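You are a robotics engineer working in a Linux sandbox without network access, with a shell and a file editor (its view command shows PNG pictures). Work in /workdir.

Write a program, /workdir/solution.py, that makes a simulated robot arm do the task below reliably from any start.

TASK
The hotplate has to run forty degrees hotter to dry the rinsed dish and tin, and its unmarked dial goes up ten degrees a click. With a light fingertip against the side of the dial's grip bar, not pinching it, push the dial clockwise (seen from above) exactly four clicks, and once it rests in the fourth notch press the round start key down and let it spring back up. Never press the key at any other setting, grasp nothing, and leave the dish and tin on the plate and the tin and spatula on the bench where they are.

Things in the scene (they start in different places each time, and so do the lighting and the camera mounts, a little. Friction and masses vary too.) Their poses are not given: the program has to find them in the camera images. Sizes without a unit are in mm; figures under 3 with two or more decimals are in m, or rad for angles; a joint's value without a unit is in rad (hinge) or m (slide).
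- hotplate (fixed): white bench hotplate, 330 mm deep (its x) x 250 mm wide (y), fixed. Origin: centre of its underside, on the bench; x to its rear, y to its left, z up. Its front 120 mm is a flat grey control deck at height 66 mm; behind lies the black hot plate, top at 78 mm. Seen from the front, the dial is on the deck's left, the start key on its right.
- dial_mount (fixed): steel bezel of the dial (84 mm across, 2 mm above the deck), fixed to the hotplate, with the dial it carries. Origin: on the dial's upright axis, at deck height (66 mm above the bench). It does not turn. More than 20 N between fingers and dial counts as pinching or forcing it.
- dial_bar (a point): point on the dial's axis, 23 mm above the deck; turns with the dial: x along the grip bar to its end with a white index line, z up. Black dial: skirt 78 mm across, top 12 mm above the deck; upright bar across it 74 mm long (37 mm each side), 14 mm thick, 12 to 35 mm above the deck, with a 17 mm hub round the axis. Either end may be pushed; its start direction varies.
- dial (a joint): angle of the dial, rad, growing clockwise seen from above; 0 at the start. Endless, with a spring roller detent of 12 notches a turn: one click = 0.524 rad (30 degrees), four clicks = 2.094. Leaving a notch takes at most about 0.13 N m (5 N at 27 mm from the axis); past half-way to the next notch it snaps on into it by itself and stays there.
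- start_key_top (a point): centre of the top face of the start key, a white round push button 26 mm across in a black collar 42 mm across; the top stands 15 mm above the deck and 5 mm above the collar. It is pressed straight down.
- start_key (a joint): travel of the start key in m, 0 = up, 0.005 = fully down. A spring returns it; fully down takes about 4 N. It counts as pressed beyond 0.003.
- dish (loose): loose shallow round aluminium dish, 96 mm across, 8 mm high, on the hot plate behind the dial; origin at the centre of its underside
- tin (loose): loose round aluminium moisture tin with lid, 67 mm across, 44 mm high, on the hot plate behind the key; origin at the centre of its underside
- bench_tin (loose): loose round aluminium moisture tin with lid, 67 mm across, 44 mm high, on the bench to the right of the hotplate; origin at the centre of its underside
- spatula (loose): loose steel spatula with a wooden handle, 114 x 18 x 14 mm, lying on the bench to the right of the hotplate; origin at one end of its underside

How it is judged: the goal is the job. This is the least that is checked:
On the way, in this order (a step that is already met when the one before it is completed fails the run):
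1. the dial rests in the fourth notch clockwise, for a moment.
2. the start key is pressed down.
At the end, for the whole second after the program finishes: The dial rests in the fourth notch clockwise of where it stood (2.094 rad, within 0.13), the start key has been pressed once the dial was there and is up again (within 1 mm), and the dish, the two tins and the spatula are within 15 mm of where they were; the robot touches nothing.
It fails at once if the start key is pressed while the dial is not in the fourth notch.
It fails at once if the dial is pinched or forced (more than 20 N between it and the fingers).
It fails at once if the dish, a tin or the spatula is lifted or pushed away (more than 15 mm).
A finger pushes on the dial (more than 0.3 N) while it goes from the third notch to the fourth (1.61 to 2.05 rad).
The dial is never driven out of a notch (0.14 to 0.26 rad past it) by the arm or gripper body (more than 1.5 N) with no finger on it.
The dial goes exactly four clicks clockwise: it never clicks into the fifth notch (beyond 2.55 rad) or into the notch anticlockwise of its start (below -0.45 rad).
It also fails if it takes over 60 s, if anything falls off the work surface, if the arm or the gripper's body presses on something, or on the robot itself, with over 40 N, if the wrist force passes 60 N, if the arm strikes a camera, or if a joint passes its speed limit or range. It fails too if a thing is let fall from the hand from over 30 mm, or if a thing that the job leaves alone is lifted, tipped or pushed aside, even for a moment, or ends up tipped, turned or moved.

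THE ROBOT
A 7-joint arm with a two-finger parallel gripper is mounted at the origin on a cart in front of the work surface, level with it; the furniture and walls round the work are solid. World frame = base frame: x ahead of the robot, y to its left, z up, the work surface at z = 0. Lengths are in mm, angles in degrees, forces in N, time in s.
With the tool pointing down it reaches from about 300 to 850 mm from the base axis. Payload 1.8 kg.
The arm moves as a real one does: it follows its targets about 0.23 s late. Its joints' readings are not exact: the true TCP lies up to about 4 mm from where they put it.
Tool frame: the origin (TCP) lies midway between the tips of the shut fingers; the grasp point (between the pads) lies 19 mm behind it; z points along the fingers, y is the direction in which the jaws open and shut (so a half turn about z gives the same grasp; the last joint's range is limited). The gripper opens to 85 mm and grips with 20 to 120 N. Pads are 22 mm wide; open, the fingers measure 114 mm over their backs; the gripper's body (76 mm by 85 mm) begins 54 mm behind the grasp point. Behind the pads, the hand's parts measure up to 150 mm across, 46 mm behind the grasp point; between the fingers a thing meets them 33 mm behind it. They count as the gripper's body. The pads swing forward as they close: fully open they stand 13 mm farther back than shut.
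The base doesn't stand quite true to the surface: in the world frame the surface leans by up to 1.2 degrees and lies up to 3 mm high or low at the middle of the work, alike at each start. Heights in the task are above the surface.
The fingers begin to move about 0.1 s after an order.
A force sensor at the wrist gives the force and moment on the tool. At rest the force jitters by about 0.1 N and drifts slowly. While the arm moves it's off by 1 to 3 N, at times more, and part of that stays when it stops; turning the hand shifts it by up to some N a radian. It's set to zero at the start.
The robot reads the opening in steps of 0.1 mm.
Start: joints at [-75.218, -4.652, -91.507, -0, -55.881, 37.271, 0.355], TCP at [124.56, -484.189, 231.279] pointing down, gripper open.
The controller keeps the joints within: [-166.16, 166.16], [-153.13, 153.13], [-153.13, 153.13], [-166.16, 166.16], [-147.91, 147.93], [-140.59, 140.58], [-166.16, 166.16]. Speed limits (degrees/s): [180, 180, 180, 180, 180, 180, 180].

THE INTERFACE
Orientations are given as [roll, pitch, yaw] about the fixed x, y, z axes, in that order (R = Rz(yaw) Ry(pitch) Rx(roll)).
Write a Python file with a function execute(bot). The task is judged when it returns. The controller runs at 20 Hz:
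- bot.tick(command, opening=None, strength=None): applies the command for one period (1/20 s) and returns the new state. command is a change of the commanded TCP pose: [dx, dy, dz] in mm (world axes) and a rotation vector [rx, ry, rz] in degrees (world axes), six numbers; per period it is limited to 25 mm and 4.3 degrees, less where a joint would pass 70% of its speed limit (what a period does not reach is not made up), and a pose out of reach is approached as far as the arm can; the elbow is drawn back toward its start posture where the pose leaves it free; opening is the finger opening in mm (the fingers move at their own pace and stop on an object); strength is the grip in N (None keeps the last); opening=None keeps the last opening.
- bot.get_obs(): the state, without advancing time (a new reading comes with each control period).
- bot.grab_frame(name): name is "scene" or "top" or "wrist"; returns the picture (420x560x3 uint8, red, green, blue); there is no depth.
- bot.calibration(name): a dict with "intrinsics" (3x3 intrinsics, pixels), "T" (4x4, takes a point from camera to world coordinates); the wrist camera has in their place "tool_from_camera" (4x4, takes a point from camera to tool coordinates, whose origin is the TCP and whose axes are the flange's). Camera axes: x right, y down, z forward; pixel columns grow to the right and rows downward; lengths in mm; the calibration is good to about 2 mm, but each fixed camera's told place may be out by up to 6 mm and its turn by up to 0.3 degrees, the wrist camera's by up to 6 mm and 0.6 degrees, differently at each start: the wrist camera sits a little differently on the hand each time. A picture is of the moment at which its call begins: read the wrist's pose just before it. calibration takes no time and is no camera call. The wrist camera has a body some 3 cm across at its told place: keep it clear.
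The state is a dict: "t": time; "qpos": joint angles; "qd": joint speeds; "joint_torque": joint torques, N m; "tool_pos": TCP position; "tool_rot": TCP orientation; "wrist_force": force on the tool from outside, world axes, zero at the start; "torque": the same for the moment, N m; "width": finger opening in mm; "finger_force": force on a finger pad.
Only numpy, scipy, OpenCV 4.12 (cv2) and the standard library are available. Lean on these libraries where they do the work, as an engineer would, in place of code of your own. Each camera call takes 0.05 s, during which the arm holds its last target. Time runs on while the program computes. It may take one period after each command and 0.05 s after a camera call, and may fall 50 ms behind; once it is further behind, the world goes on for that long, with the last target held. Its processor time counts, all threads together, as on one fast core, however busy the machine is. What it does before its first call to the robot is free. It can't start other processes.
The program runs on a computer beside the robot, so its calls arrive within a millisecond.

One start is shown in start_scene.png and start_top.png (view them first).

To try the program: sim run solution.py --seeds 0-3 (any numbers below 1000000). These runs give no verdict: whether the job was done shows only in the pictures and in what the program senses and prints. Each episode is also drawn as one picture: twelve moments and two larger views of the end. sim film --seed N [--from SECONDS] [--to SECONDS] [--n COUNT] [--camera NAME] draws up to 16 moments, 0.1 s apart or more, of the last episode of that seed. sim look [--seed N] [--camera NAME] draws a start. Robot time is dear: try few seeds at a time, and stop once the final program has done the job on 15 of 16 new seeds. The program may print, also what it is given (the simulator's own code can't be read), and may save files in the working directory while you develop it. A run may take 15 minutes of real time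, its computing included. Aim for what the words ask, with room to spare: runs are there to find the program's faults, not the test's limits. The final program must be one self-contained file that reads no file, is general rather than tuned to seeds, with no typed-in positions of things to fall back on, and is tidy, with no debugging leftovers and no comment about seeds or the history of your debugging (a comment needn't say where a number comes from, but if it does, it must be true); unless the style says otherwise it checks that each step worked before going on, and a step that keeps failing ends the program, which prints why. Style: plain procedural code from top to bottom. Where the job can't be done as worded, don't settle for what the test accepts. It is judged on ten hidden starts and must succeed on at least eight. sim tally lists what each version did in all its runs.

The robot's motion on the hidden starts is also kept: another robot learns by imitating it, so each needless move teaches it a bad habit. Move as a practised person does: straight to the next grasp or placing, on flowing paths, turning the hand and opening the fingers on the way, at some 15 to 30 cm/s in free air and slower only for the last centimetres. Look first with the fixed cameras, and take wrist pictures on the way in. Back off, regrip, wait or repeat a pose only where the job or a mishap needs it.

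View /workdir/start_scene.png

View /workdir/start_top.png

```bash
cd /workdir; ls -la; sim --help; sim run --help; sim look --help; sim film --help; python3 -V
```

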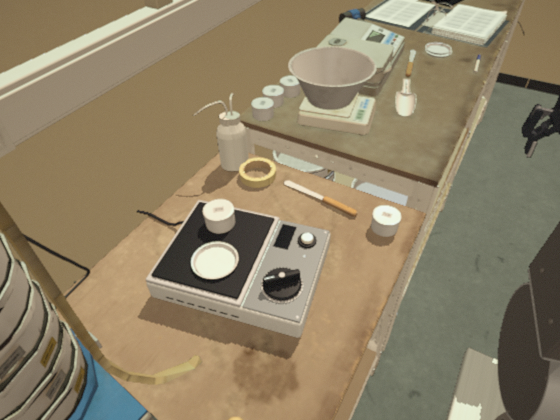

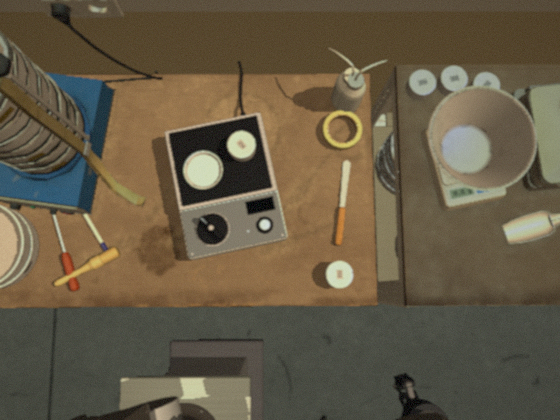

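```text
total 748
drwxr-xr-x  3 agent agent   4096 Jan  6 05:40 .
drwxr-xr-x 23 root  root    4096 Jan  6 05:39 ..
drwxr-xr-x  2 agent agent   4096 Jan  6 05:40 pics
-rw-r--r--  1 agent agent 349711 Jan  1  1970 start_scene.png
-rw-r--r--  1 agent agent 398696 Jan  1  1970 start_top.png
usage: sim [-h] {run,look,film,tally} ...

positional arguments:
  {run,look,film,tally}

options:
  -h, --help            show this help message and exit
usage: sim run [-h] [--seeds SEEDS] [--film] program

positional arguments:
  program

options:
  -h, --help     show this help message and exit
  --seeds SEEDS
  --film
usage: sim look [-h] [--seed SEED] [--camera CAMERA]

options:
  -h, --help       show this help message and exit
  --seed SEED
  --camera CAMERA
usage: sim film [-h] [--seed SEED] [--from START] [--to STOP] [--n N]
                [--camera CAMERA]

options:
  -h, --help       show this help message and exit
  --seed SEED
  --from START
  --to STOP
  --n N
  --camera CAMERA
Python 3.13.15
```

```bash
cd /workdir; for s in 1 2 3; do sim look --seed $s --camera top; done; sim look --seed 1 --camera wrist; sim look --seed 1; ls -la pics; sim tally
```

```text
picture: /workdir/pics/look_1.png
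picture: /workdir/pics/look_2.png
picture: /workdir/pics/look_3.png
picture: /workdir/pics/look_4.png
picture: /workdir/pics/look_5.png
total 1752
drwxr-xr-x 2 agent agent   4096 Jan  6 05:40 .
drwxr-xr-x 3 agent agent   4096 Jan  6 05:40 ..
-rw-r--r-- 1 agent agent 396611 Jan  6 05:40 look_1.png
-rw-r--r-- 1 agent agent 397895 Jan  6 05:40 look_2.png
-rw-r--r-- 1 agent agent 393538 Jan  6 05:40 look_3.png
-rw-r--r-- 1 agent agent 239775 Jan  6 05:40 look_4.png
-rw-r--r-- 1 agent agent 346222 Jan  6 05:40 look_5.png
no runs yet
```

```bash
cd /workdir; python3 -c "
import cv2,numpy as np
i=[cv2.imread(f'pics/look_{k}.png') for k in range(1,6)]+[cv2.imread('start_top.png')]
print([a.shape for a in i])
cv2.imwrite('m.png',np.vstack([np.hstack(i[:3]),np.hstack(i[3:])]))"
```

View /workdir/m.png

```text
[(420, 560, 3), (420, 560, 3), (420, 560, 3), (420, 560, 3), (420, 560, 3), (420, 560, 3)]
```

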